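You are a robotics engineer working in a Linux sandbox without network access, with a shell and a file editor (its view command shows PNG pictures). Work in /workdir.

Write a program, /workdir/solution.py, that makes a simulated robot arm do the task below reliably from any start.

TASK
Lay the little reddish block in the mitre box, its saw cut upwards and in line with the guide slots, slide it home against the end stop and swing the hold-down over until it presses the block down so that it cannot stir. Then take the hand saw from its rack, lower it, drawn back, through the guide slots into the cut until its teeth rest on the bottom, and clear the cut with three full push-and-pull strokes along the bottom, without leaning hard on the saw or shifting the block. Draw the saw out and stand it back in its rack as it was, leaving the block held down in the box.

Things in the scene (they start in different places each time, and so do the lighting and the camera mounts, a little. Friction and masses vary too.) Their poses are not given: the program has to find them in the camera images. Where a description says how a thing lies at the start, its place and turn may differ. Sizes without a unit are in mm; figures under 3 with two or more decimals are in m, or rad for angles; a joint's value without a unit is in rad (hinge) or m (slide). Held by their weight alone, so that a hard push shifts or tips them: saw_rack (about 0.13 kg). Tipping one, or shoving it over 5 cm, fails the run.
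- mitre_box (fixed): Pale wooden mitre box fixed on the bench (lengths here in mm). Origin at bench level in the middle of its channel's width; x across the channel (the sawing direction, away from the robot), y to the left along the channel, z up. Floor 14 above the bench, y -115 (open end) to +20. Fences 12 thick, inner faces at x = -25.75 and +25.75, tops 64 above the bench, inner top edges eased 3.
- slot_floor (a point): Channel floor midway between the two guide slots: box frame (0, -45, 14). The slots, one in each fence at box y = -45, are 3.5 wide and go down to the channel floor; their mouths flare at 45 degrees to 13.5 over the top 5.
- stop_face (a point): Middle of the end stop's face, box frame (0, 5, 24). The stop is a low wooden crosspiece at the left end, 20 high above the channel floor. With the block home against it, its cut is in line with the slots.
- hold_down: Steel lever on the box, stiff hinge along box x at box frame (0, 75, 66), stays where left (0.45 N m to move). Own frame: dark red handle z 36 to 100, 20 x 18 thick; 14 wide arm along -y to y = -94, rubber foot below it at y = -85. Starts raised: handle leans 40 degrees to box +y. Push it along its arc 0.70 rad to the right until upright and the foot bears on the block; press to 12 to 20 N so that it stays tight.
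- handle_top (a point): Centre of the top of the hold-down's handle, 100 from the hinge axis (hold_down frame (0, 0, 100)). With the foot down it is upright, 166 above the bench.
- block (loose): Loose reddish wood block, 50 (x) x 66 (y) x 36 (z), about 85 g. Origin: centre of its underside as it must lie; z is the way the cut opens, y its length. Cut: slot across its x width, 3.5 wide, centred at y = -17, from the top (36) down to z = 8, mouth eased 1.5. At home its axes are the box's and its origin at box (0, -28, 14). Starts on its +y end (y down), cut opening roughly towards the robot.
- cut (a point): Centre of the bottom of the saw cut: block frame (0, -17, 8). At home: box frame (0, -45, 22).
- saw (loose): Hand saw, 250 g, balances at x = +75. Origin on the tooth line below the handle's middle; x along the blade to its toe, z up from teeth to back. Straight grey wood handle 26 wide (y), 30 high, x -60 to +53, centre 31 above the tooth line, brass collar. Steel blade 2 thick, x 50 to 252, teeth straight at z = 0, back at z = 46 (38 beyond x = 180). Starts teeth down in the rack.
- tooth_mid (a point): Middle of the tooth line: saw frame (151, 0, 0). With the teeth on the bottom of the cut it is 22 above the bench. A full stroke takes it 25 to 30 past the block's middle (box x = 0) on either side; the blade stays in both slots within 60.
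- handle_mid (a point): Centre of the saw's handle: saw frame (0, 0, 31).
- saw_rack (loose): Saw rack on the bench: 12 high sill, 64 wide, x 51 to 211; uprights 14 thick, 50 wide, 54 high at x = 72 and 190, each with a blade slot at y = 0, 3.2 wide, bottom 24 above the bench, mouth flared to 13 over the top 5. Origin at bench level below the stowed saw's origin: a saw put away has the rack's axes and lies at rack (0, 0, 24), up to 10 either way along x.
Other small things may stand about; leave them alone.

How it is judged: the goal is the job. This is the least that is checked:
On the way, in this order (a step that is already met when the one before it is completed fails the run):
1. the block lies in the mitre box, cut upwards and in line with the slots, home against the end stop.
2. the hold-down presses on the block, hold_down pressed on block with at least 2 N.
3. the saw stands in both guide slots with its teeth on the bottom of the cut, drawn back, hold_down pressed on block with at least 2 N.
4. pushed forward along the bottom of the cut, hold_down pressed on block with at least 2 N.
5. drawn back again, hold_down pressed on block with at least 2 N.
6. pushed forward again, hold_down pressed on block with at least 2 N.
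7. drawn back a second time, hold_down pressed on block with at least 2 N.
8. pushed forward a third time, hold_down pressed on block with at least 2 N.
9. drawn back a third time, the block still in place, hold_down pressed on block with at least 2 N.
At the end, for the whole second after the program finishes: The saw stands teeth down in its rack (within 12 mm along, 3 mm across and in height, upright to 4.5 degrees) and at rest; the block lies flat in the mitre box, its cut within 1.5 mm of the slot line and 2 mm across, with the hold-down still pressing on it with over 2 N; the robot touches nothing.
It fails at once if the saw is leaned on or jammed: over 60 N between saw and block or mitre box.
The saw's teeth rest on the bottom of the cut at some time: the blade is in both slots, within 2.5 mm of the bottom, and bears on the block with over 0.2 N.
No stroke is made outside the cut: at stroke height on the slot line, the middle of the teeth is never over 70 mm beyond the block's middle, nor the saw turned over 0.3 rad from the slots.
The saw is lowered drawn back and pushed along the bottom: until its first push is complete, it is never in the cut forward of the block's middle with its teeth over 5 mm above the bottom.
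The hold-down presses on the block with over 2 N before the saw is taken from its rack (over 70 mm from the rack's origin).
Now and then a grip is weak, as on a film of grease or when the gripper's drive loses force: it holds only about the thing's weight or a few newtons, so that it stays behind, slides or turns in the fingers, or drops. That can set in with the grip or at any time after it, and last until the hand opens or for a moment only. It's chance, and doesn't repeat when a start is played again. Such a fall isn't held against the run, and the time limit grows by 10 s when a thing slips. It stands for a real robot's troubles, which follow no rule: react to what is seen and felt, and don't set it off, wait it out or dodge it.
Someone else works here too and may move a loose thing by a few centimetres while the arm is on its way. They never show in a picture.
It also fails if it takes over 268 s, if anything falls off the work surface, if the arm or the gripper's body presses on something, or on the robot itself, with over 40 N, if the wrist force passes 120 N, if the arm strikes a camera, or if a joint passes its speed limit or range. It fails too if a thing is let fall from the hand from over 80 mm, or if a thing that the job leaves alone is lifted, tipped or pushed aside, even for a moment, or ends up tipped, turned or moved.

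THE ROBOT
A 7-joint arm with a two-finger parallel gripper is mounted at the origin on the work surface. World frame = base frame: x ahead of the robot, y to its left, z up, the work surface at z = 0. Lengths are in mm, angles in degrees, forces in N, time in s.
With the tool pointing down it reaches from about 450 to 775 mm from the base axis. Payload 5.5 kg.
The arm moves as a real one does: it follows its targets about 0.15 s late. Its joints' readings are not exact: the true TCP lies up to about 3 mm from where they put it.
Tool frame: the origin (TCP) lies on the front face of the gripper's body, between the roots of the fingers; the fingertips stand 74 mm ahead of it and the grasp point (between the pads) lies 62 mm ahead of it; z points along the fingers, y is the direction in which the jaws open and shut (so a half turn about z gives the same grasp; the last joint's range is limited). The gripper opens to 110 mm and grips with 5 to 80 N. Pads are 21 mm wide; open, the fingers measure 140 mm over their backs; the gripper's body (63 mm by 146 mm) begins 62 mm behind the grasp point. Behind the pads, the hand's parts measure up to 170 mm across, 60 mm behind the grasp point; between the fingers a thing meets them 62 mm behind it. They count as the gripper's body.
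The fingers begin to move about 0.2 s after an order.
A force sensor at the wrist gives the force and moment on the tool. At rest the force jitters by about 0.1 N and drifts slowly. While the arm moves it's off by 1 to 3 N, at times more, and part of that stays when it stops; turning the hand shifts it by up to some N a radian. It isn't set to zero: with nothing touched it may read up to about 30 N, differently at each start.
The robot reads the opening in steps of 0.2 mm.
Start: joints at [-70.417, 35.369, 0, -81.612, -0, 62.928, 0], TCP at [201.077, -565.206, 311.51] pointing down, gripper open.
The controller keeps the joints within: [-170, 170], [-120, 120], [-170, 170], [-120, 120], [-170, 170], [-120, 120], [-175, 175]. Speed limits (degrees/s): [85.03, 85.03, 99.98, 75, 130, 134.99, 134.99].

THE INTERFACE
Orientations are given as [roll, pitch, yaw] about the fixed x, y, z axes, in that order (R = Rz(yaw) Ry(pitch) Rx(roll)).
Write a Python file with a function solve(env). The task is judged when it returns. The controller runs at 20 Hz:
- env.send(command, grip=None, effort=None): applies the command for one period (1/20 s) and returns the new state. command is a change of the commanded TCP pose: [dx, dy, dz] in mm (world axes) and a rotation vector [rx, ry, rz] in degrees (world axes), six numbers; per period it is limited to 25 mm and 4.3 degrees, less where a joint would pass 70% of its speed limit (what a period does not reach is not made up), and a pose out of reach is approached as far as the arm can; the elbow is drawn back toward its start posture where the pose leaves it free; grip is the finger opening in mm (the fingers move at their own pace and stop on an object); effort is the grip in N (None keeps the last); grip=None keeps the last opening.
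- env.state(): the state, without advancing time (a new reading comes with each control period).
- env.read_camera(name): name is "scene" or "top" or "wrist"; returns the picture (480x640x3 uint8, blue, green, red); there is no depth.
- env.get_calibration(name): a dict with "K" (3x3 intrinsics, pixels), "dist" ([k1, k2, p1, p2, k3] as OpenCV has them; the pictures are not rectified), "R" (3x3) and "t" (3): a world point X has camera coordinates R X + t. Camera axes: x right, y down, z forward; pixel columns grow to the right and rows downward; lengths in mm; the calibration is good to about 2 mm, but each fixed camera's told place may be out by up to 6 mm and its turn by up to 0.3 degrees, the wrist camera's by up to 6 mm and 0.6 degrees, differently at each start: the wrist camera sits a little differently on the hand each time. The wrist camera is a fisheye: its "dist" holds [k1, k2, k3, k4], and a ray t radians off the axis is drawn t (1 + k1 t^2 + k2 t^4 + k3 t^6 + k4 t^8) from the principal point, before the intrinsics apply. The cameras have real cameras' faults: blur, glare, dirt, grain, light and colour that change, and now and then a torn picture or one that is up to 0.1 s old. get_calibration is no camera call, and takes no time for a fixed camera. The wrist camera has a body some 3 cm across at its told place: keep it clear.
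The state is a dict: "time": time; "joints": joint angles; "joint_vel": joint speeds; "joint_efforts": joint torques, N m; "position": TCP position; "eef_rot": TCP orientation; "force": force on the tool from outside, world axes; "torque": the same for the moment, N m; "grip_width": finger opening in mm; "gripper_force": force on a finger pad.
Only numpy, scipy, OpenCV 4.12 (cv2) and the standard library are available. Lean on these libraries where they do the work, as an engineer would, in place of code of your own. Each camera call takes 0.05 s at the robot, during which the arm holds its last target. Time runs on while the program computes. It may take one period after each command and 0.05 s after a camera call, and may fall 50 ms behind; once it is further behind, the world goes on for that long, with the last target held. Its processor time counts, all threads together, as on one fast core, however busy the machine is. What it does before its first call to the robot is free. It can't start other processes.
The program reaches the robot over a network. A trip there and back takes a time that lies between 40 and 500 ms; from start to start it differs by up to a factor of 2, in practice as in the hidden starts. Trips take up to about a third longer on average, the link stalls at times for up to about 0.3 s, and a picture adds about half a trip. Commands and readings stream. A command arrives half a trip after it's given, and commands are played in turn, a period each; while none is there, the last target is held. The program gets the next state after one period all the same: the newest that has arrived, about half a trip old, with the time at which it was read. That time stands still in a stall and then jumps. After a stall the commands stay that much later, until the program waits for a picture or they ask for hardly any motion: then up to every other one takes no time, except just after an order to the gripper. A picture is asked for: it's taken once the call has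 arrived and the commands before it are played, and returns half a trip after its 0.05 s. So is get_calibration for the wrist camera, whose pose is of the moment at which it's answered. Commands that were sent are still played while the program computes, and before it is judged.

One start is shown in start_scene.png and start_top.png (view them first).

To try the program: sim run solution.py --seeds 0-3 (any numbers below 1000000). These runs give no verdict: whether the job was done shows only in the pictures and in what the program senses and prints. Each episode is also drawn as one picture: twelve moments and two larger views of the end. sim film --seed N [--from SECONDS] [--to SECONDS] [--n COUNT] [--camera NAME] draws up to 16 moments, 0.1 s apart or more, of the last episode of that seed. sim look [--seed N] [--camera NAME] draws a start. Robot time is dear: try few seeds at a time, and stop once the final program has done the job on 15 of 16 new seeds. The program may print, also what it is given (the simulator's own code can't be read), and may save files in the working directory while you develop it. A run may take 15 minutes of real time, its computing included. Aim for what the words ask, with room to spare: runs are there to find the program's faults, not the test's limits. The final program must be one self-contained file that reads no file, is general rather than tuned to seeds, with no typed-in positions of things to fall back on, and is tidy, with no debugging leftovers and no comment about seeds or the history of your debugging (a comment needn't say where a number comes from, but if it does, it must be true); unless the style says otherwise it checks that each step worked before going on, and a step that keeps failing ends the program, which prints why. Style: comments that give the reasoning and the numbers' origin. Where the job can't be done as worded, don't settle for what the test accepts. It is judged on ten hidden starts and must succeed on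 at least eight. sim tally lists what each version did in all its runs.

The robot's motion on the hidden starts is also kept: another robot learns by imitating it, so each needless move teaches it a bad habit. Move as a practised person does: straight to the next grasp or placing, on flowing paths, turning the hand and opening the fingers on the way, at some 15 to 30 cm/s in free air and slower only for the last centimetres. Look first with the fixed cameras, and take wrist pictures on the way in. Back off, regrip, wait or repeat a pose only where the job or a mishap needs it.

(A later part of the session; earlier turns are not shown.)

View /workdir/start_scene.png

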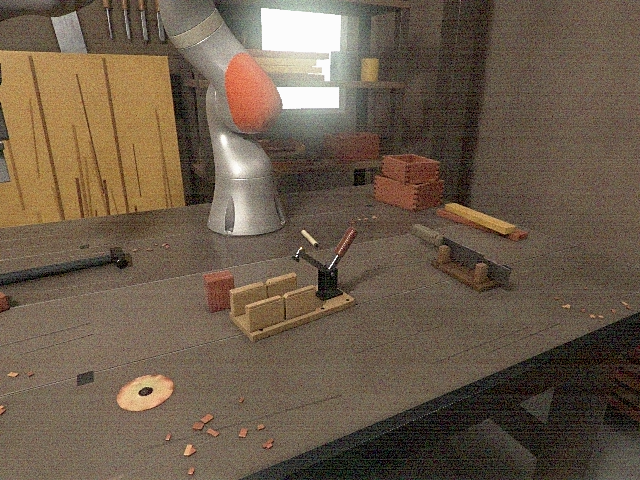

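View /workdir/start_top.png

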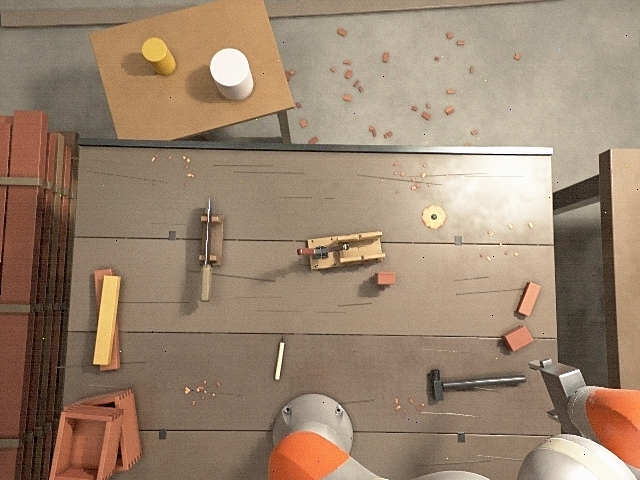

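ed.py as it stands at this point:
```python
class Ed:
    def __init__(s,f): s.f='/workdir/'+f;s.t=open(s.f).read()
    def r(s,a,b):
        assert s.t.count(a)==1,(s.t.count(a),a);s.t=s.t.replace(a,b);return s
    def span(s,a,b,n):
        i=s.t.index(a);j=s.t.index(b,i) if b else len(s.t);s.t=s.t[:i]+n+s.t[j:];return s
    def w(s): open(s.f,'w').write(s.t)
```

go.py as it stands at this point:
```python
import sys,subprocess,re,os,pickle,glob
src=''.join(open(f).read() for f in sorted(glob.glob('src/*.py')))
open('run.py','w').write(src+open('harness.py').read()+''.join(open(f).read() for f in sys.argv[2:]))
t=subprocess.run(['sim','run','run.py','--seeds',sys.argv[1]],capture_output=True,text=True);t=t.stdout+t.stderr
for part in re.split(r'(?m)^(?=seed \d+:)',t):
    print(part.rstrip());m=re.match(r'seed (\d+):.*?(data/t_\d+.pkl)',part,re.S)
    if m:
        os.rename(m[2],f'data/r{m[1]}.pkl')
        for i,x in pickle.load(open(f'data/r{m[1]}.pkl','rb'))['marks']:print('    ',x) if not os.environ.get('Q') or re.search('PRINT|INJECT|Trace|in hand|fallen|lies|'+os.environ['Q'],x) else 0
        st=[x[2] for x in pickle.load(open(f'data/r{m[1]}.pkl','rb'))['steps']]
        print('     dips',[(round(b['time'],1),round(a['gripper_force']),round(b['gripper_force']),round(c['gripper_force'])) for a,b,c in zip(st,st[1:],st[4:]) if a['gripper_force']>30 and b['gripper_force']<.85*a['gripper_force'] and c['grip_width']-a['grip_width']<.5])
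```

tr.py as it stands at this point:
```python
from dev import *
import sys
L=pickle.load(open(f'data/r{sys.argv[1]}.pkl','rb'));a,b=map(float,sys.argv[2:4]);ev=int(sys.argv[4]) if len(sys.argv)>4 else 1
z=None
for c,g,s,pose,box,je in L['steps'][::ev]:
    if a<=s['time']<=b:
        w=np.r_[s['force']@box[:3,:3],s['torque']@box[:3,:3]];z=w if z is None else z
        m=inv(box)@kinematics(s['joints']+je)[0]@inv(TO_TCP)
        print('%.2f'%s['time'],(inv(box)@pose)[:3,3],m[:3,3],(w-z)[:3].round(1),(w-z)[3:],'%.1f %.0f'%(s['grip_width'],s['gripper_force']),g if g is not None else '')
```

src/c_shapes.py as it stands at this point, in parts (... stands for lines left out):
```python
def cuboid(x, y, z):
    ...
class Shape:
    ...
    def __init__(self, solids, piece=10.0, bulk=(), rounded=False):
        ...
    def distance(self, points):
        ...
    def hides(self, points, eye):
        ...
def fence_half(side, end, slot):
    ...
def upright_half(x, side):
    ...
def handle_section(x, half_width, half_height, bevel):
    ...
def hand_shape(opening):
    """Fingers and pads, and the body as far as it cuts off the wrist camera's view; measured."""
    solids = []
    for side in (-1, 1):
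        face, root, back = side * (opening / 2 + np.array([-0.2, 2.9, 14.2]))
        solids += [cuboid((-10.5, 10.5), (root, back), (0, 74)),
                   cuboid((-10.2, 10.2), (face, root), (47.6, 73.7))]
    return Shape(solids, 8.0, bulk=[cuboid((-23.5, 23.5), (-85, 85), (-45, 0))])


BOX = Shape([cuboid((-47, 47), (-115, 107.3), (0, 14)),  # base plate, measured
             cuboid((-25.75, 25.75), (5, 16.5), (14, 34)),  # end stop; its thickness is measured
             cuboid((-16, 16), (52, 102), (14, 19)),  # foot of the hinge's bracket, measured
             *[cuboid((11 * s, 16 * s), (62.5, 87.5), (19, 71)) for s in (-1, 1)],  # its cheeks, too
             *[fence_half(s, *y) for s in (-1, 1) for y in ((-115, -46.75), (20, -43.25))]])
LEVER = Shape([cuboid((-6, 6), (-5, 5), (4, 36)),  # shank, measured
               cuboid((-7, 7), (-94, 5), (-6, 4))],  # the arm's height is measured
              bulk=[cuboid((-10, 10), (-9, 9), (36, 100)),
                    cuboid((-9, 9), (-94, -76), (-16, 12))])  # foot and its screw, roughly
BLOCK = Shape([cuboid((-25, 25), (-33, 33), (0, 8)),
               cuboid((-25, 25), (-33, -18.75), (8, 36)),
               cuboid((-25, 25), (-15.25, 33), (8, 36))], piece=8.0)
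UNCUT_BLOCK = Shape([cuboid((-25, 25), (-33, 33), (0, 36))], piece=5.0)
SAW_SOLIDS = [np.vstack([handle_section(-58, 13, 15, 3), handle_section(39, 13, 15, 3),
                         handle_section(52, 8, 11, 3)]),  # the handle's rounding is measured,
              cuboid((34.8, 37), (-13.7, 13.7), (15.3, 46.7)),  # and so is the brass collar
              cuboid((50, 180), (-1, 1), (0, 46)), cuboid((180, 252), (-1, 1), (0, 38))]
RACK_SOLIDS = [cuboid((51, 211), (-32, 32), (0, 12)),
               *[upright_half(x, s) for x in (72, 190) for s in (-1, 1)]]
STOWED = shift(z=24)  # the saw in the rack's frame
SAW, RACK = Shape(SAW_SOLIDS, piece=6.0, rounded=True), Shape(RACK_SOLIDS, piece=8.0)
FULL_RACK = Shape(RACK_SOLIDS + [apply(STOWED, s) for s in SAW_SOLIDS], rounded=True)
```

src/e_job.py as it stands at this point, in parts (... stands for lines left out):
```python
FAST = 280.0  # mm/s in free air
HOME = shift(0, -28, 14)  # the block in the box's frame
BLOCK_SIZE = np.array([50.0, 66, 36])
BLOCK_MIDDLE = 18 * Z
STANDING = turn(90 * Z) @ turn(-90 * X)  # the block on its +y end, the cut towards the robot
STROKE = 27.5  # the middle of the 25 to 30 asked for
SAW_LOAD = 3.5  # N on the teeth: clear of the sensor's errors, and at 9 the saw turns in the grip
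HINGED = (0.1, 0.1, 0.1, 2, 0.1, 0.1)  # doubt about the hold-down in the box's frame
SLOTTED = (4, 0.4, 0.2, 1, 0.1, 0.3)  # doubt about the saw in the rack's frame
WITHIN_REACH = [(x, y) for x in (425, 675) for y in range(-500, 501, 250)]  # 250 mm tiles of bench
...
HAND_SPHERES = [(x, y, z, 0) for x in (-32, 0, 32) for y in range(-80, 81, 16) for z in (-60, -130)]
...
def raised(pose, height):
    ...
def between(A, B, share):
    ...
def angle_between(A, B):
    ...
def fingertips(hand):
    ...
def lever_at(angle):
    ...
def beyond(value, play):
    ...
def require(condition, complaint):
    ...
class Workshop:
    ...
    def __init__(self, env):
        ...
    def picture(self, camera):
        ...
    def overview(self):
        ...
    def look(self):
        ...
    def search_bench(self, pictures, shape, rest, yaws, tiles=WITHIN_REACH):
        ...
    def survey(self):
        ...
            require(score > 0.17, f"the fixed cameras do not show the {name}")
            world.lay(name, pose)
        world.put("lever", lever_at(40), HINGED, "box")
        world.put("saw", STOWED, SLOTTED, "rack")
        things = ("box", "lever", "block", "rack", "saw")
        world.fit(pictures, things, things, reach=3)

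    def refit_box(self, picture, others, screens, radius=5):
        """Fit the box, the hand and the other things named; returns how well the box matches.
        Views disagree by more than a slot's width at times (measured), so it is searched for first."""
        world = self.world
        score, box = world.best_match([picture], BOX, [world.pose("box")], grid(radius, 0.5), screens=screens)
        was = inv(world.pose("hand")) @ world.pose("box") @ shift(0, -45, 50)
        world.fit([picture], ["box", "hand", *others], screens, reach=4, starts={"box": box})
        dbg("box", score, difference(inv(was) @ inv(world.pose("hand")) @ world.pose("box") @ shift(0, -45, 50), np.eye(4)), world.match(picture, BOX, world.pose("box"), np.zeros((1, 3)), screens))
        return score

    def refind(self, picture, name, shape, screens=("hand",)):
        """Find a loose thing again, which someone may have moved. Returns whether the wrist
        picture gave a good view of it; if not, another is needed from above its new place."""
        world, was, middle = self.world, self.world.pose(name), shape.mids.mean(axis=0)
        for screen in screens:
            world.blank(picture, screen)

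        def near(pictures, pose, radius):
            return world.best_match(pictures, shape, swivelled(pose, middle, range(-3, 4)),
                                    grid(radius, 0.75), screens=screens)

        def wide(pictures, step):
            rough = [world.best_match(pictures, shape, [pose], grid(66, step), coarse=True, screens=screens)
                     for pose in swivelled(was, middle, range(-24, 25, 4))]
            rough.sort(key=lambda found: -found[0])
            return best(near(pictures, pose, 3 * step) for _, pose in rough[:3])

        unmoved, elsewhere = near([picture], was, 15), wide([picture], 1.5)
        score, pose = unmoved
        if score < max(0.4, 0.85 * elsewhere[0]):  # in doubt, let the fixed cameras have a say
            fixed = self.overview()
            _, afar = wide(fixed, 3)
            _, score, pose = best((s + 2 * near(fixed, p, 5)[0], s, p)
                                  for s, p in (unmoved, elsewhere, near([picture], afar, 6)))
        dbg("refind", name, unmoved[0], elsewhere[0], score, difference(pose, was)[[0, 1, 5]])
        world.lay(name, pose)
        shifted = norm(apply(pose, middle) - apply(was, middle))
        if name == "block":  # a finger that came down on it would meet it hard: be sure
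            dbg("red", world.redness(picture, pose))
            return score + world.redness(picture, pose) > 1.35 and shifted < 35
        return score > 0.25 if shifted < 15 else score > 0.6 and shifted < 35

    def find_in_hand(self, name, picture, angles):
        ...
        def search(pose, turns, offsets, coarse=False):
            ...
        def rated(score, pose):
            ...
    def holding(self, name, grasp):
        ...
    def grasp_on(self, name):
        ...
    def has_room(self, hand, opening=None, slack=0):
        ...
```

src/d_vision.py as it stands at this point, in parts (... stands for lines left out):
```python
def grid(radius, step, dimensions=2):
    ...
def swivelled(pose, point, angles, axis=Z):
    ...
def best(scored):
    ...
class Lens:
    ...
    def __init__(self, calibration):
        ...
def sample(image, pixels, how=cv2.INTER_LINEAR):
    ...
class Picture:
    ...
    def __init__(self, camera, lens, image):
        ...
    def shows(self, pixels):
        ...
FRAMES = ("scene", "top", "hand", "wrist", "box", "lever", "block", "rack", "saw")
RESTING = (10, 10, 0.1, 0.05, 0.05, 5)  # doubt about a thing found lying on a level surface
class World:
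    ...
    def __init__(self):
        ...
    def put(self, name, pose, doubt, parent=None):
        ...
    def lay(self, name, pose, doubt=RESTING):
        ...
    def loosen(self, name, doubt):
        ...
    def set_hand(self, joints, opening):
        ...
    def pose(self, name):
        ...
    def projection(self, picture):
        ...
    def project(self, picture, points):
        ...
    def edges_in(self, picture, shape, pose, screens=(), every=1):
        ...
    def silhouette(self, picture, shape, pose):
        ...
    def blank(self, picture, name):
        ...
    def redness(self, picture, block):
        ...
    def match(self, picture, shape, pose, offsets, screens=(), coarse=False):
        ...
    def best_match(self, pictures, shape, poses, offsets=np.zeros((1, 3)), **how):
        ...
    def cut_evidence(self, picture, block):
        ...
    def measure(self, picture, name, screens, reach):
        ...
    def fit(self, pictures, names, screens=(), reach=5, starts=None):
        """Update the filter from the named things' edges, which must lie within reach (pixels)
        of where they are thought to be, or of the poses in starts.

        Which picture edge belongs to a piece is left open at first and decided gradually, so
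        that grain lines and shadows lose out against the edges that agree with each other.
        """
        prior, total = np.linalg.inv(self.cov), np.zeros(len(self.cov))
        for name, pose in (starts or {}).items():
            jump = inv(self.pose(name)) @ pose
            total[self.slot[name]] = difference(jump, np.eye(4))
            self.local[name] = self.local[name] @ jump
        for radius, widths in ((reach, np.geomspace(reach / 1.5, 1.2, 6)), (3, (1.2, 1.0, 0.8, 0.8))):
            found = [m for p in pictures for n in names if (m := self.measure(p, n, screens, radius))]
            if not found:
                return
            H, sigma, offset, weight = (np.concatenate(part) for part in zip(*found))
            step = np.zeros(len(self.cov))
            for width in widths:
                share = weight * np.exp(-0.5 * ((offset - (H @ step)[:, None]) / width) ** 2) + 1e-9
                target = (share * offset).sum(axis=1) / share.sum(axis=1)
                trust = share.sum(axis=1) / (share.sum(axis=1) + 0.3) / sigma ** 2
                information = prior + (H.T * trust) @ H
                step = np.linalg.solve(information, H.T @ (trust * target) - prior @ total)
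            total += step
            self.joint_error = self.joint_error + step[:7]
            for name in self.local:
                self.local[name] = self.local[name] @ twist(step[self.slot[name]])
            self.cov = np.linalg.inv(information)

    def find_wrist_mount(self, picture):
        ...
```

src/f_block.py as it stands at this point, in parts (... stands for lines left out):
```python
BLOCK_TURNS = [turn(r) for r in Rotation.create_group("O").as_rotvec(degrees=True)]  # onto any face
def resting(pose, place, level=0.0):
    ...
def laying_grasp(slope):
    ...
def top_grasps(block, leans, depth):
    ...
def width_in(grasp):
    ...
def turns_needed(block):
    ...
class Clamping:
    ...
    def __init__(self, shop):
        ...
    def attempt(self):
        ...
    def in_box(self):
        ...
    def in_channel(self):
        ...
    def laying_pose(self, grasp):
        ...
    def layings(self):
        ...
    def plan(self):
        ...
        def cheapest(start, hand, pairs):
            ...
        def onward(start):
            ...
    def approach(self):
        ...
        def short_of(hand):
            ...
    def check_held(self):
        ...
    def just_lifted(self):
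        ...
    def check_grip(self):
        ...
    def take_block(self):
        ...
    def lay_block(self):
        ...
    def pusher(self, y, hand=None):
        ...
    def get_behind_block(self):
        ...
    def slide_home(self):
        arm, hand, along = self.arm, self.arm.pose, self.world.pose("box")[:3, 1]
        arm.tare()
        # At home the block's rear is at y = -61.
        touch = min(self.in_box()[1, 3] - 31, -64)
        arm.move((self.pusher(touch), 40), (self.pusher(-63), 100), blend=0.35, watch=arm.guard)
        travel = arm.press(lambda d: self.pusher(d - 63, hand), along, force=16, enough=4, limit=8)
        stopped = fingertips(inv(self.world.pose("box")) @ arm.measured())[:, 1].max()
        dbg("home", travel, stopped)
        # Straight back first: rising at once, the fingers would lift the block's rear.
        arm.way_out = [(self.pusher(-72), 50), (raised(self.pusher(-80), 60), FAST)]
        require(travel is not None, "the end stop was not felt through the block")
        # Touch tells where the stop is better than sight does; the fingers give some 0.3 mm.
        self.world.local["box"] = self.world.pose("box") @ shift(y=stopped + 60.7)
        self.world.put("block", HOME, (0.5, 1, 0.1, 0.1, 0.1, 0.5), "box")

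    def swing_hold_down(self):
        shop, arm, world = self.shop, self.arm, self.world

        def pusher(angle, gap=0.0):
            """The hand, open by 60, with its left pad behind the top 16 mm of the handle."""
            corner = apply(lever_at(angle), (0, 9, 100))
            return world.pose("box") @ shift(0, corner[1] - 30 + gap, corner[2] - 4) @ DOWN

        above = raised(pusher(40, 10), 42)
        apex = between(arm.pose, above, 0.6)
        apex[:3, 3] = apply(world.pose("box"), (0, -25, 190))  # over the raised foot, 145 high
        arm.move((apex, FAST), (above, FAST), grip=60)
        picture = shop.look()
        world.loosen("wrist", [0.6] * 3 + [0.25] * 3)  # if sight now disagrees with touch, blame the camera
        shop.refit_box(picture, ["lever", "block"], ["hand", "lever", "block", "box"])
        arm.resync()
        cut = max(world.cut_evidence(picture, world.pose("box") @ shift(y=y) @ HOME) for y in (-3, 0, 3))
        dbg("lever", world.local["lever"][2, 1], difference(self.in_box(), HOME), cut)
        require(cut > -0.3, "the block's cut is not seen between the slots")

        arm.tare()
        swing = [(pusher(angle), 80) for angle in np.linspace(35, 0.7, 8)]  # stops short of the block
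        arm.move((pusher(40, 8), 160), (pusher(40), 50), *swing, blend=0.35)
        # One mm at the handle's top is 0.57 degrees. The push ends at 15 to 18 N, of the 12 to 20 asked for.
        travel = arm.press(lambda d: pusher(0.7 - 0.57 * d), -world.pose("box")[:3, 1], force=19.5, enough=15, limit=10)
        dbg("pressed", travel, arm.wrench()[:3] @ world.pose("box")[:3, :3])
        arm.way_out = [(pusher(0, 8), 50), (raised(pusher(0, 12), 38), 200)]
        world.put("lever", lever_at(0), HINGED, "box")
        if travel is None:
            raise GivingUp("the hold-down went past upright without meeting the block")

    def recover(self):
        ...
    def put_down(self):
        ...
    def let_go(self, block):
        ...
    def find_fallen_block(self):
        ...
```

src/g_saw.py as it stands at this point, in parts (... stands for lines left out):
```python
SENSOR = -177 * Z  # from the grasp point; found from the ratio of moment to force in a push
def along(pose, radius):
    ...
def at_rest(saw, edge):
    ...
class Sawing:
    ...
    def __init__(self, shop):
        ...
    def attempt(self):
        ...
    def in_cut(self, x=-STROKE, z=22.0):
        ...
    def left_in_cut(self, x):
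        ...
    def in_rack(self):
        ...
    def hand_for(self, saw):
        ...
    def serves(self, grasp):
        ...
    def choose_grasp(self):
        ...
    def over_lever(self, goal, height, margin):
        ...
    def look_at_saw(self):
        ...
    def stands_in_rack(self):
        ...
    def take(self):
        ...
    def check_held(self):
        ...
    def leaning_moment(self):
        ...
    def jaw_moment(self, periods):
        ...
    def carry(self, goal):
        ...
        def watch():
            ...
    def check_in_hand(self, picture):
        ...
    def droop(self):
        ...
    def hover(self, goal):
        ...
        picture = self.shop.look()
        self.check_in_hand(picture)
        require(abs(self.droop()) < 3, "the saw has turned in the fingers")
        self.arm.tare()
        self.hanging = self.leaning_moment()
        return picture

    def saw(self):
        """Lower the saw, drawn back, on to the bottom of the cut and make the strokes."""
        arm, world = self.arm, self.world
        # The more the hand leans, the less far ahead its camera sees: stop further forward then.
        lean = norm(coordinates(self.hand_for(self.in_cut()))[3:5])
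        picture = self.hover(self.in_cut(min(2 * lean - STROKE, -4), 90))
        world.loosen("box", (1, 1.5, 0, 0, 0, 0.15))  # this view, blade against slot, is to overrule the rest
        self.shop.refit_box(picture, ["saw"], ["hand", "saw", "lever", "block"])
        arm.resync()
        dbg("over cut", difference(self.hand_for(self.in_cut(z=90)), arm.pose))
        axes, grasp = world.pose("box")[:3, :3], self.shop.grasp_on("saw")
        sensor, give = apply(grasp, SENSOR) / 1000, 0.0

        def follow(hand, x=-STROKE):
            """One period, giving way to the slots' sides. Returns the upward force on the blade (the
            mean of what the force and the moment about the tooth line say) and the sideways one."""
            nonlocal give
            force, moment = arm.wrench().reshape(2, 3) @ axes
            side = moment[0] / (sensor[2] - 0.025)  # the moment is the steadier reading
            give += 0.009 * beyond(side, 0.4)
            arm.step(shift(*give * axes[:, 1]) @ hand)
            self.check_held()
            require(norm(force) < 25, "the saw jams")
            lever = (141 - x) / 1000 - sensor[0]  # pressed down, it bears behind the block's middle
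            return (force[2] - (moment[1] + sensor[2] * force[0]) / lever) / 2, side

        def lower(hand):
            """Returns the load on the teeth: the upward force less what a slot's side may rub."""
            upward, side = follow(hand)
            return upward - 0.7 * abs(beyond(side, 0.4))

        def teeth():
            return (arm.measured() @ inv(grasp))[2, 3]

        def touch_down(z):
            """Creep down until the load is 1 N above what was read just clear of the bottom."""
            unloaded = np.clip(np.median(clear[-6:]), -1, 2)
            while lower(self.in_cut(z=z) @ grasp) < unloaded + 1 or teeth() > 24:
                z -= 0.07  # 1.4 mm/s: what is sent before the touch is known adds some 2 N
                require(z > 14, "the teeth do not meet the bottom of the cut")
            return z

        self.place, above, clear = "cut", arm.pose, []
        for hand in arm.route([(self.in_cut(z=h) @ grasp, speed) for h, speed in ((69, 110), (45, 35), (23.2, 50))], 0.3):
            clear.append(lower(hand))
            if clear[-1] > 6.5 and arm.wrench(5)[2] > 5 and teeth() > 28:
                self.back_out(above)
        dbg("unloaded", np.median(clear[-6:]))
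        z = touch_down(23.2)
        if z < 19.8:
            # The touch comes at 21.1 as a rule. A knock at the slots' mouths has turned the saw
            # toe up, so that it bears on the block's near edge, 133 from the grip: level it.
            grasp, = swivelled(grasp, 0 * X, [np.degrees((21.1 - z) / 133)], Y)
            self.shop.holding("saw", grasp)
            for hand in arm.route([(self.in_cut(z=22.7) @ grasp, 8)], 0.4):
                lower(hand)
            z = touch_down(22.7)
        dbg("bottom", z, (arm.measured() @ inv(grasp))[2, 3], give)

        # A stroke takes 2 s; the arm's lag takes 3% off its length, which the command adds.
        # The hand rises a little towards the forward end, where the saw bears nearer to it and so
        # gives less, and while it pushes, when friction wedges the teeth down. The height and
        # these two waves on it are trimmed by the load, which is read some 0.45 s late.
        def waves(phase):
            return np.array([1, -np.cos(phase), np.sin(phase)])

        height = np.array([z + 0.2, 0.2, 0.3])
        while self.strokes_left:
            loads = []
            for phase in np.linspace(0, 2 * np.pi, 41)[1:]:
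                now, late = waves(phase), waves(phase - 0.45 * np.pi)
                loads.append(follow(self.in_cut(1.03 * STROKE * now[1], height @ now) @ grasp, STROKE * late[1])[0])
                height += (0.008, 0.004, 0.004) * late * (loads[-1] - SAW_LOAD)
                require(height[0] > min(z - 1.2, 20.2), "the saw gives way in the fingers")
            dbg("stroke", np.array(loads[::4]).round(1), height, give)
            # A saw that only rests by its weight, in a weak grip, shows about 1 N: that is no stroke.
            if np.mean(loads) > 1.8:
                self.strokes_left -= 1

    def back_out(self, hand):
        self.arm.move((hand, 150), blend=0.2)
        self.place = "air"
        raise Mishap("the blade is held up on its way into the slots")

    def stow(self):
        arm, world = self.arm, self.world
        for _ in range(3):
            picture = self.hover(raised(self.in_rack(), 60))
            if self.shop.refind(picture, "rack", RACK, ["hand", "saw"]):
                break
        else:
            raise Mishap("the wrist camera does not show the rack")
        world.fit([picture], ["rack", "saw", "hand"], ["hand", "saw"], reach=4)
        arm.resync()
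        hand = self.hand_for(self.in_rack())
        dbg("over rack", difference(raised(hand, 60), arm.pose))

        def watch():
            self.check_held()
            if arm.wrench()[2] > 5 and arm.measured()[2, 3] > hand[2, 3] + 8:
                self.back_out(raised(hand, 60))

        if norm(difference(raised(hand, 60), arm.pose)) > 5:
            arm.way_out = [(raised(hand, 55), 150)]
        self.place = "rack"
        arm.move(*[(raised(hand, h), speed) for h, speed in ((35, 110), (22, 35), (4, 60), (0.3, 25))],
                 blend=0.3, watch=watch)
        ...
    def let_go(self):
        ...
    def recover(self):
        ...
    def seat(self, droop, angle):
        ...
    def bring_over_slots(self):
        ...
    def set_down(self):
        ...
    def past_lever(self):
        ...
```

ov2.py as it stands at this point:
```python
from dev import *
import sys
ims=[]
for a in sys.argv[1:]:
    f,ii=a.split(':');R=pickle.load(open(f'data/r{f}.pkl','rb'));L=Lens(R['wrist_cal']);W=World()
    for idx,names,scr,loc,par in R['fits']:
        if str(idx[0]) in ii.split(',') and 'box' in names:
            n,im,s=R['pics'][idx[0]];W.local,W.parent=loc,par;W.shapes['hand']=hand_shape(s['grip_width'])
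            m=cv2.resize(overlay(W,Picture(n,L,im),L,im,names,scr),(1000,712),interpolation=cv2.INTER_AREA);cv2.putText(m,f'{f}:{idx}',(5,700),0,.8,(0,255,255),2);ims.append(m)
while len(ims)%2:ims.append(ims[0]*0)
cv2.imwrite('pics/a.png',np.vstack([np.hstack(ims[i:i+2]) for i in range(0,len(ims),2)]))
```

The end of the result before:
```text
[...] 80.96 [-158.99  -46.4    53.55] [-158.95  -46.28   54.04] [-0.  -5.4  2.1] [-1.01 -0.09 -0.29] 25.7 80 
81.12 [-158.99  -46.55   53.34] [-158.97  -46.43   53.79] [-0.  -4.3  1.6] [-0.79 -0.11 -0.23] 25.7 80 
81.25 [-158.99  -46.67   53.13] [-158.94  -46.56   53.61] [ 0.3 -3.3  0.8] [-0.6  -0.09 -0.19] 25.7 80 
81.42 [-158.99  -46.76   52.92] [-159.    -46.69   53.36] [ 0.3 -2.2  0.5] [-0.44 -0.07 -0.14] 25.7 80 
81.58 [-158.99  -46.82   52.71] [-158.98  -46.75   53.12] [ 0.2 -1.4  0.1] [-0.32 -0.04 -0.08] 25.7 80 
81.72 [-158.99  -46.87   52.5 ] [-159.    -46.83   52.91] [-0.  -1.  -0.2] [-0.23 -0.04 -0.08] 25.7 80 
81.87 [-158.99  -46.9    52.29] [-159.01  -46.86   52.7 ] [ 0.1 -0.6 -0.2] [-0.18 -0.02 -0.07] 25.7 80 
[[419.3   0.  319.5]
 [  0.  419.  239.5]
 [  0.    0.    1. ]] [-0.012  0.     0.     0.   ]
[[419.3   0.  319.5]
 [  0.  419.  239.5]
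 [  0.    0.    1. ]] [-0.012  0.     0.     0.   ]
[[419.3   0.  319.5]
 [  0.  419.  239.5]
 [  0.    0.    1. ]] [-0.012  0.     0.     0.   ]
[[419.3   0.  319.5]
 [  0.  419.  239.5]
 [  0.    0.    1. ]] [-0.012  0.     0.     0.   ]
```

```bash
cd /workdir && python3 - <<'E'
from ed import Ed
Ed('src/c_shapes.py').span('BOX = Shape(','LEVER = Shape','''BASE_SOLIDS = [cuboid((-47, 47), (-115, 107.3), (0, 14)),  # base plate, measured
               cuboid((-25.75, 25.75), (5, 16.5), (14, 34)),  # end stop; its thickness is measured
               cuboid((-16, 16), (52, 102), (14, 19)),  # foot of the hinge's bracket, measured
               *[cuboid((11 * s, 16 * s), (62.5, 87.5), (19, 71)) for s in (-1, 1)]]  # its cheeks, too
FENCE_SOLIDS = [fence_half(s, *y) for s in (-1, 1) for y in ((-115, -46.75), (20, -43.25))]
BOX, FENCES = Shape(BASE_SOLIDS + FENCE_SOLIDS), Shape(FENCE_SOLIDS, piece=6.0, bulk=BASE_SOLIDS)
''').w()
Ed('src/e_job.py').r('''        score, box = world.best_match([picture], BOX, [world.pose("box")], grid(radius, 0.5), screens=screens)''','''        score, box = world.best_match([picture], world.shapes["box"], [world.pose("box")], grid(radius, 0.5),
                                      screens=screens)''').r('screens, radius=5)','screens, radius)').r('''    def refind(self''','''    def correct_box(self, y):
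        """Touch has shown the box to lie further along its channel than was thought."""
        self.world.local["box"] = self.world.local["box"] @ shift(y=y)

    def refind(self''').w()
Ed('src/f_block.py').r('''self.world.local["box"] = self.world.pose("box") @ shift(y=stopped + 60.7)''','self.shop.correct_box(stopped + 60.7)').r('"block", "box"])\n        arm.resync()\n        cut','"block", "box"], radius=5)\n        arm.resync()\n        cut').r('enough=4, limit=8','enough=4, limit=10').w()
Ed('src/g_saw.py').span('    def saw(self):','    def back_out','''    def saw(self):
        """Lower the saw, drawn back, on to the bottom of the cut and make the strokes."""
        world = self.world
        # The more the hand leans, the less far ahead its camera sees: stop further forward then.
        lean = norm(coordinates(self.hand_for(self.in_cut()))[3:5])
        picture = self.hover(self.in_cut(min(2 * lean - STROKE, -4), 90))
        # This view has the blade against the slot, so it may overrule the earlier ones. Only the
        # fences count: they lie evenly about the slot, so that an error of scale cancels.
        world.shapes["box"] = FENCES
        world.loosen("box", (1, 0.8, 0, 0, 0, 0.15))
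        self.shop.refit_box(picture, ["saw"], ["hand", "saw", "lever", "block"], radius=2)
        self.arm.resync()
        self.place = "cut"
        self.make_strokes(self.lower_to_bottom())

    def follow(self, hand, x=-STROKE):
        """One period in the slots, giving way to their sides. Returns the upward force on the blade
        (the mean of what the force and the moment about the tooth line say) and the sideways one."""
        force, moment = self.arm.wrench().reshape(2, 3) @ self.world.pose("box")[:3, :3]
        sensor = apply(self.shop.grasp_on("saw"), SENSOR) / 1000  # in m, as the moment is in N m
        side = beyond(moment[0] / (sensor[2] - 0.025), 0.4)  # the moment is the steadier reading
        self.shop.correct_box(0.015 * side)  # at the 5 N/mm measured, it eases off within a second
        self.arm.step(hand)
        self.check_held()
        require(norm(force) < 25, "the saw jams")
        lever = (141 - x) / 1000 - sensor[0]  # pressed down, it bears behind the block's middle
        return (force[2] - (moment[1] + sensor[2] * force[0]) / lever) / 2, abs(side)

    def lower_to_bottom(self):
        """Returns the height to which the teeth must be sent for them to bear on the bottom."""
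        shop, arm, world = self.shop, self.arm, self.world
        above, loads, sides = arm.pose, [], []

        def teeth():
            return (arm.measured() @ inv(shop.grasp_on("saw")))[2, 3]

        def step(hand):
            upward, side = self.follow(hand)
            loads.append(upward - 0.7 * side)  # less what a slot's side may rub
            sides.append(side)

        def glide(*stages):
            to_box = inv(world.pose("box"))  # the box is corrected on the way
            for hand in arm.route([(self.hand_for(self.in_cut(z=z)), speed) for z, speed in stages], 0.3):
                step(world.pose("box") @ to_box @ hand)
                if loads[-1] > 6.5 and arm.wrench(5)[2] > 5 and teeth() > 28:
                    self.back_out(above)

        def touch_down(z):
            """Creep on until the load is 1 N above what is read just clear of the bottom."""
            for _ in range(50):
                if sides[-1] > 1.2:  # rubbing would be taken for the bottom
                    step(self.hand_for(self.in_cut(z=z)))
            unloaded = np.clip(np.median(loads[-6:]), 0.2, 2)
            while loads[-1] < unloaded + 1 or teeth() > z + 1.3:
                z -= 0.07  # 1.4 mm/s: what is sent before the touch is known adds some 2 N
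                require(z > 6, "the teeth do not meet the bottom of the cut")
                step(self.hand_for(self.in_cut(z=z)))
            while loads[-1] > SAW_LOAD + 2 and z < 27:  # it has sunk in the grip, and met it early
                z += 0.07
                step(self.hand_for(self.in_cut(z=z)))
            dbg("bottom", unloaded, z, teeth(), max(sides), max(loads), (inv(world.pose("box")) @ above)[1, 3])
            return z

        glide((69, 110), (45, 35), (23.2, 50))  # slowest through the mouths of slots and cut
        z = touch_down(23.2)
        if z < 19.8:
            # The touch comes at 21.1 as a rule. A knock at the slots' mouths has turned the saw
            # toe up, so that it bears on the block's near edge, 133 from the grip: level it.
            shop.holding("saw", swivelled(shop.grasp_on("saw"), 0 * X, [np.degrees((21.1 - z) / 133)], Y)[0])
            glide((22.7, 15))
            arm.settle()
            glide((23.2, 15))
            z = touch_down(23.2)
        return z

    def make_strokes(self, bottom):
        """A stroke takes 2 s; the arm's lag takes 3% off its length, which the command adds.

        The hand rises a little towards the forward end, where the saw bears nearer to it and so
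        gives less, and while it pushes, when friction wedges the teeth down. The height and
        these two waves on it are trimmed by the load, which is read some 0.45 s late.
        """
        def waves(phase):
            return np.array([1, -np.cos(phase), np.sin(phase)])

        height = np.array([bottom + 0.2, 0.2, 0.3])
        while self.strokes_left:
            loads = []
            for phase in np.linspace(0, 2 * np.pi, 41)[1:]:
                now, late = waves(phase), waves(phase - 0.45 * np.pi)
                hand = self.hand_for(self.in_cut(1.03 * STROKE * now[1], height @ now))
                loads.append(self.follow(hand, STROKE * late[1])[0])
                height += (0.008, 0.004, 0.004) * late * (loads[-1] - SAW_LOAD)
                require(height[0] > min(bottom - 1.5, 20), "the saw gives way in the fingers")
            dbg("stroke", np.array(loads[::4]).round(1), height, self.world.pose("box")[1, 3])
            # A saw that only rests by its weight, in a weak grip, shows about 1 N: that is no stroke.
            if np.mean(loads) > 1.8:
                self.strokes_left -= 1

''').w()
E
cat > fault.py <<'E'

_rb=Workshop.refit_box
def _rb2(s,p,o,*a,**k):
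    r=_rb(s,p,o,*a,**k)
    if o==['saw']:
        dbg('boxy',s.world.pose('box')[1,3])
        e={552:2.8,434:-3.3}.get(int(abs(_L['top_cal']['t'][1])*1000)%1000)
        if e: s.correct_box(e);dbg('INJECT',e)
    return r
Workshop.refit_box=_rb2
E
Q='box|bottom|stroke|saw seen' python3 go.py 12,24,25,26 fault.py
```

```text

seed 12: ran (52.78 s, 1.51 s of it while the program computed)
  peaks (forces smoothed over 0.04 s; joint_speed as a share of its limit): {'wrist_N': 18.52, 'joint_speed': 0.57}
  printed:
    data/t_540248.pkl
     1.3 box 0.53 [513.12 151.94] -6.5
     9.8 box 0.57 [-0.59 -3.29  0.09  0.01  0.01  0.08] [0.61]
     18.7 box 0.71 [ 0.1   0.41  0.02 -0.    0.01 -0.01] [0.71]
     25.5 saw seen rack 0.63 [ 5.43 -0.11 23.97  1.06 -0.01 -0.07]
     30.5 box 0.63 [ 0.68 -1.14  0.05 -0.01 -0.    0.03] [0.72]
     30.5 boxy 146.92
     34.2 bottom 0.2 21.24 21.81 2.69 2.42 -43.12
     36.2 stroke [1.9 3.3 4.1 3.8 5.2 4.1 4.5 5.8 3.5 4.5] [21.68  0.24  0.34] 146.16
     38.2 stroke [3.9 3.6 2.6 3.1 3.8 2.3 1.8 2.7 3.7 3.3] [21.54  0.21  0.3 ] 146.16
     40.2 stroke [3.8 3.7 4.4 3.9 4.4 3.9 3.8 3.1 4.6 3.4] [21.68  0.19  0.31] 146.16
     45.5 PRINT sawing: the blade is held up on its way into the slots
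     51.3 saw seen rack 0.69 [ 5.81  0.18 23.98 -0.72 -0.    0.02]
     51.3 PRINT Done: the block is held down, the cut has had three strokes and the saw is in its rack.
     dips []
seed 24: ran (54.28 s, 1.48 s of it while the program computed)
  peaks (forces smoothed over 0.04 s; joint_speed as a share of its limit): {'wrist_N': 24.08, 'joint_speed': 0.57}; upsets: ['block was moved 35 mm at 2.9 s']
  printed:
    data/t_539874.pkl
     1.1 box 0.55 [519. -21.] 0.0
     14.9 box 0.58 [ 1.22 -5.36 -0.05  0.01 -0.    0.09] [0.57]
     23.9 box 0.57 [ 0.87  1.05  0.12  0.   -0.02 -0.23] [0.57]
     30.6 saw seen rack 0.66 [ 3.33  0.03 23.98 -0.45 -0.   -0.01]
     35.9 box 0.61 [-0.51  0.74 -0.    0.    0.   -0.02] [0.64]
     35.9 boxy -22.29
     39.5 bottom 0.2 21.45 21.89 1.96 1.31 -44.97
     41.5 stroke [1.8 2.7 3.5 3.4 2.4 3.2 3.3 3.9 2.5 3.7] [21.5   0.21  0.29] -23.09
     43.5 stroke [4.  3.8 3.3 4.5 3.2 2.8 3.9 3.9 3.6 3.6] [21.55  0.2   0.29] -23.09
     45.5 stroke [3.6 3.7 3.  3.6 3.5 3.2 2.9 4.7 3.5 4.8] [21.59  0.21  0.26] -23.09
     52.8 saw seen rack 0.6 [ 3.85 -0.1  23.98  1.27  0.01  0.03]
     52.8 PRINT Done: the block is held down, the cut has had three strokes and the saw is in its rack.
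     dips []
seed 25: ran (63.43 s, 1.37 s of it while the program computed)
  peaks (forces smoothed over 0.04 s; joint_speed as a share of its limit): {'wrist_N': 18.97, 'joint_speed': 0.57}
  printed:
    data/t_518552.pkl
     1.2 box 0.43 [612.26 -30.  ] -1.5
     13.8 box 0.56 [ 0.89 -2.35  0.04  0.01  0.   -0.03] [0.56]
     24.7 box 0.73 [ 1.23  0.65  0.04 -0.   -0.01 -0.21] [0.7]
     31.5 saw seen rack 0.75 [-4.42 -0.03 23.97  1.19  0.   -0.09]
     36.8 box 0.56 [-0.65 -0.06  0.07  0.    0.   -0.09] [0.66]
     36.8 boxy -29.81
     36.8 INJECT 2.8
     45.7 bottom 0.2 13.96 14.52 9.09 5.63 -45.72
     48.5 bottom 0.2 21.31 21.85 9.09 5.63 -45.72
     50.6 stroke [1.8 3.2 4.2 4.4 3.6 3.5 4.1 5.6 3.5 4.1] [21.66  0.22  0.31] -29.27
     52.6 stroke [5.  4.1 3.1 3.6 2.8 2.4 3.2 3.8 3.3 3.7] [21.61  0.21  0.26] -29.27
     54.5 stroke [3.5 4.  3.6 4.4 3.4 3.4 2.8 4.2 3.9 2.8] [21.64  0.21  0.27] -29.27
     62.0 saw seen rack 0.68 [-4.6  -0.07 24.    2.12  0.    0.1 ]
     62.0 PRINT Done: the block is held down, the cut has had three strokes and the saw is in its rack.
     dips []
seed 26: ran (63.75 s, 1.31 s of it while the program computed)
  peaks (forces smoothed over 0.04 s; joint_speed as a share of its limit): {'wrist_N': 20.12, 'joint_speed': 0.55}
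  printed:
    data/t_526434.pkl
seed 12 drawn, picture: /workdir/pics/film_77_12.png
seed 24 drawn, picture: /workdir/pics/film_77_24.png
seed 25 drawn, picture: /workdir/pics/film_77_25.png
seed 26 drawn, picture: /workdir/pics/film_77_26.png
4 run
     1.5 box 0.56 [624.14 -58.04] 5.0
     10.9 box 0.36 [-3.27 -4.16  0.14  0.    0.01 -0.11] [0.4]
     21.0 box 0.62 [ 0.23 -0.02  0.01 -0.01  0.01 -0.  ] [0.62]
     28.4 saw seen rack 0.76 [ 1.06  0.01 23.97 -1.29  0.   -0.  ]
     34.2 box 0.72 [ 0.38 -1.01  0.1  -0.01 -0.    0.05] [0.69]
     34.2 boxy -60.62
     34.2 INJECT -3.3
     45.0 bottom 0.2 11.58 12.28 9.95 5.6 -43.24
     48.0 bottom 0.71 21.38 22.06 9.95 5.6 -43.27
     50.0 stroke [2.1 3.  4.5 5.1 5.5 4.6 4.8 4.1 4.3 3.8] [21.85  0.21  0.37] -61.17
     52.0 stroke [4.  4.2 3.5 4.2 3.4 1.9 1.8 1.8 2.8 2.5] [21.7   0.13  0.34] -61.17
     54.0 stroke [3.6 4.3 4.  3.6 4.7 3.6 3.6 3.  4.9 3.6] [21.83  0.13  0.33] -61.17
     62.2 saw seen rack 0.78 [ 1.39 -0.03 23.98 -0.42  0.    0.11]
     62.2 PRINT Done: the block is held down, the cut has had three strokes and the saw is in its rack.
     dips []
```

```bash
cd /workdir && python3 - <<'E'
import pickle
R=pickle.load(open('/workdir/data/r12.pkl','rb'))
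for i,x in R['marks'][-14:]:print(x)
print([(f[0],f[1]) for f in R['fits']])
E
python3 tr.py 12 44.2 50.5 3 | cut -c1-150; sed -i "s/ and 'box' in names//" ov2.py; python3 ov2.py 12:7,8 24:10,11
```

View /workdir/pics/a.png

```text
42.7 carried 0.43 0.39 0.42 0.45
43.8 held saw 0.76 0.77
43.9 refind rack 0.57 0.62 0.57 [-0.1   3.03 -2.  ]
43.9 over rack [ 0.41 -0.42 -0.1  -0.03  0.01  0.45]
45.5 PRINT sawing: the blade is held up on its way into the slots
46.4 held saw 0.77 0.65
46.4 in air -0.04 0.43 0.43
46.9 carried 0.43 0.4 0.42 0.43
47.5 held saw 0.78 0.65
47.7 refind rack 0.61 0.62 0.61 [-0.46  0.77 -1.  ]
47.7 over rack [-0.18  0.32  0.04  0.02 -0.01 -0.37]
51.3 refind rack 0.57 0.55 0.57 [5.25 0.   0.  ]
51.3 saw seen rack 0.69 [ 5.81  0.18 23.98 -0.72 -0.    0.02]
51.3 PRINT Done: the block is held down, the cut has had three strokes and the saw is in its rack.
[([0, 1], ['box', 'lever', 'block', 'rack', 'saw']), ([2], ['hand']), ([2], ['block']), ([3], ['box', 'hand', 'block']), ([5], ['box', 'hand', 'lever', 'block']), ([6], ['rack', 'saw']), ([7], ['box', 'hand', 'saw']), ([8], ['rack', 'saw', 'hand']), ([10], ['rack', 'saw', 'hand']), ([11], ['rack', 'saw'])]
44.25 [-159.05  204.89   96.49] [-159.43  205.1   114.98] [0. 0. 0.] [0. 0. 0.] 25.7 80 
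44.40 [-158.93  204.79   86.79] [-159.3   205.04  111.06] [ 0.6 -0.7  1. ] [-0.02  0.01  0.01] 25.7 80 
44.54 [-158.93  204.79   81.43] [-159.14  204.89  100.26] [ 0.3 -0.3  0.2] [-0.02  0.01  0.  ] 25.7 80 
44.70 [-158.93  204.79   75.19] [-159.05  204.67   89.33] [-0.   0.1 -1.2] [-0.01  0.    0.01] 25.7 80 
44.85 [-158.92  204.79   66.55] [-159.07  204.72   82.91] [ 0.1  0.1 -0.9] [-0.01  0.02  0.01] 25.7 80 
44.99 [-158.92  204.79   58.93] [-158.93  204.74   77.19] [-1.6 -0.5  7. ] [-0.09 -0.44 -0.05] 25.7 80 
45.13 [-158.92  204.79   62.14] [-158.99  204.72   69.64] [0.  0.1 0.2] [-0.05 -0.01 -0.02] 25.7 80 
45.30 [-158.93  204.79   83.61] [-159.04  204.66   60.99] [-0.4 -0.2 -0.8] [-0.01 -0.03  0.  ] 25.7 80 
45.44 [-158.94  204.78  105.79] [-159.21  204.59   61.48] [-0.2 -0.4 -2.4] [-0.03 -0.03  0.  ] 25.7 80 
45.60 [-158.94  204.78  115.07] [-159.09  204.71   78.6 ] [-0.2  0.6 -1.2] [-0.   -0.01  0.  ] 25.7 80 
45.74 [-158.94  204.78  115.07] [-158.93  204.84   98.57] [-1.1 -0.7 -0. ] [-0.01  0.    0.01] 25.7 80 
45.88 [-158.94  204.78  115.07] [-158.88  204.91  111.45] [0.  0.4 1.3] [-0.02  0.01  0.02] 25.7 80 
46.48 [-158.94  204.78  115.07] [-159.04  204.72  114.99] [-0.1 -0.3 -0.2] [-0.01 -0.01  0.  ] 25.7 80 
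46.62 [-158.94  204.78  115.07] [-159.04  204.7   114.98] [-0.2 -0.1 -0.2] [-0.    0.01 -0.01] 25.7 80 
46.77 [-158.94  204.78  115.07] [-159.    204.7   114.98] [-0.2 -0.1 -0.3] [-0.02 -0.01  0.  ] 25.7 80 
46.90 [-158.94  204.78  115.07] [-158.99  204.69  115.02] [-0.1 -0.1 -0.2] [ 0.   -0.    0.01] 25.7 80 
47.08 [-158.94  204.78  115.07] [-159.04  204.7   115.  ] [-0.1 -0.  -0.4] [-0.02 -0.    0.01] 25.7 80 
47.78 [-158.9   204.72  113.48] [-158.93  204.62  114.97] [-0.4 -0.2 -0.3] [-0.   -0.    0.01] 25.7 80 
47.96 [-158.99  204.87  101.38] [-158.96  204.63  114.94] [-0.3 -0.1 -0.4] [-0.01  0.01  0.01] 25.7 80 
48.11 [-159.08  205.     89.05] [-158.93  204.69  112.87] [-0.2  0.5  1.4] [ 0.    0.01 -0.01] 25.7 80 
48.23 [-159.08  205.01   83.14] [-158.93  204.85  106.09] [-0.6  0.3  0.7] [-0.04 -0.01  0.  ] 25.7 80 
48.38 [-159.08  205.01   77.52] [-159.17  204.81   93.62] [-0.1  0.4 -1.2] [-0.05 -0.01  0.01] 25.7 80 
48.55 [-159.08  205.01   69.47] [-159.21  204.9    86.68] [0.2 0.3 0.1] [-0.03 -0.01  0.  ] 25.7 80 
48.70 [-159.07  205.01   61.  ] [-159.18  204.89   81.14] [-0.   0.4  0.3] [-0.04  0.02 -0.01] 25.7 80 
48.84 [-159.07  205.01   56.3 ] [-159.1   204.91   74.99] [-0.2  0.1  0.2] [-0.01  0.02  0.04] 25.7 80 
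49.00 [-159.07  205.01   55.37] [-159.13  204.89   66.27] [-0.4  0.4 -0. ] [-0.04  0.    0.02] 25.7 80 60
49.15 [-159.07  205.01   55.37] [-159.18  204.86   59.34] [ 0.1  0.5 -0.8] [-0.02  0.    0.01] 25.7 80 
49.29 [-159.07  205.01   55.37] [-159.19  204.86   56.2 ] [-0.2  0.4 -0.2] [-0.05  0.01  0.02] 25.7 80 
49.42 [-159.07  205.01   55.37] [-159.19  204.9    55.47] [0.1 0.4 3. ] [-0.06 -0.04 -0.  ] 27.3 0 
49.61 [-159.07  205.01   55.37] [-159.13  204.96   55.39] [0.  0.5 2.9] [-0.05 -0.04  0.02] 58.8 0 
49.76 [-159.07  205.01   56.44] [-159.06  204.97   55.37] [-0.1  0.4  2.8] [-0.06 -0.05 -0.  ] 60.0 0 
49.89 [-159.08  205.01   68.67] [-159.06  204.95   55.36] [-0.1  0.4  2.8] [-0.05 -0.04  0.01] 60.0 0 
50.05 [-159.16  204.97   96.3 ] [-159.09  204.93   55.87] [-0.1  0.4  1.9] [-0.04 -0.07  0.03] 60.0 0 
50.21 [-159.32  204.87  119.27] [-159.21  204.93   63.59] [-0.3  0.2  1.1] [-0.03 -0.09 -0.  ] 60.0 0 
50.34 [-159.38  204.83  125.  ] [-159.14  204.98   82.11] [ 1.3 -0.   1.4] [-0.03 -0.06  0.01] 60.0 0 
50.48 [-159.39  204.83  125.07] [-159.08  205.11  106.2 ] [1.3 0.4 3.5] [-0.   -0.04  0.03] 60.0 0
```

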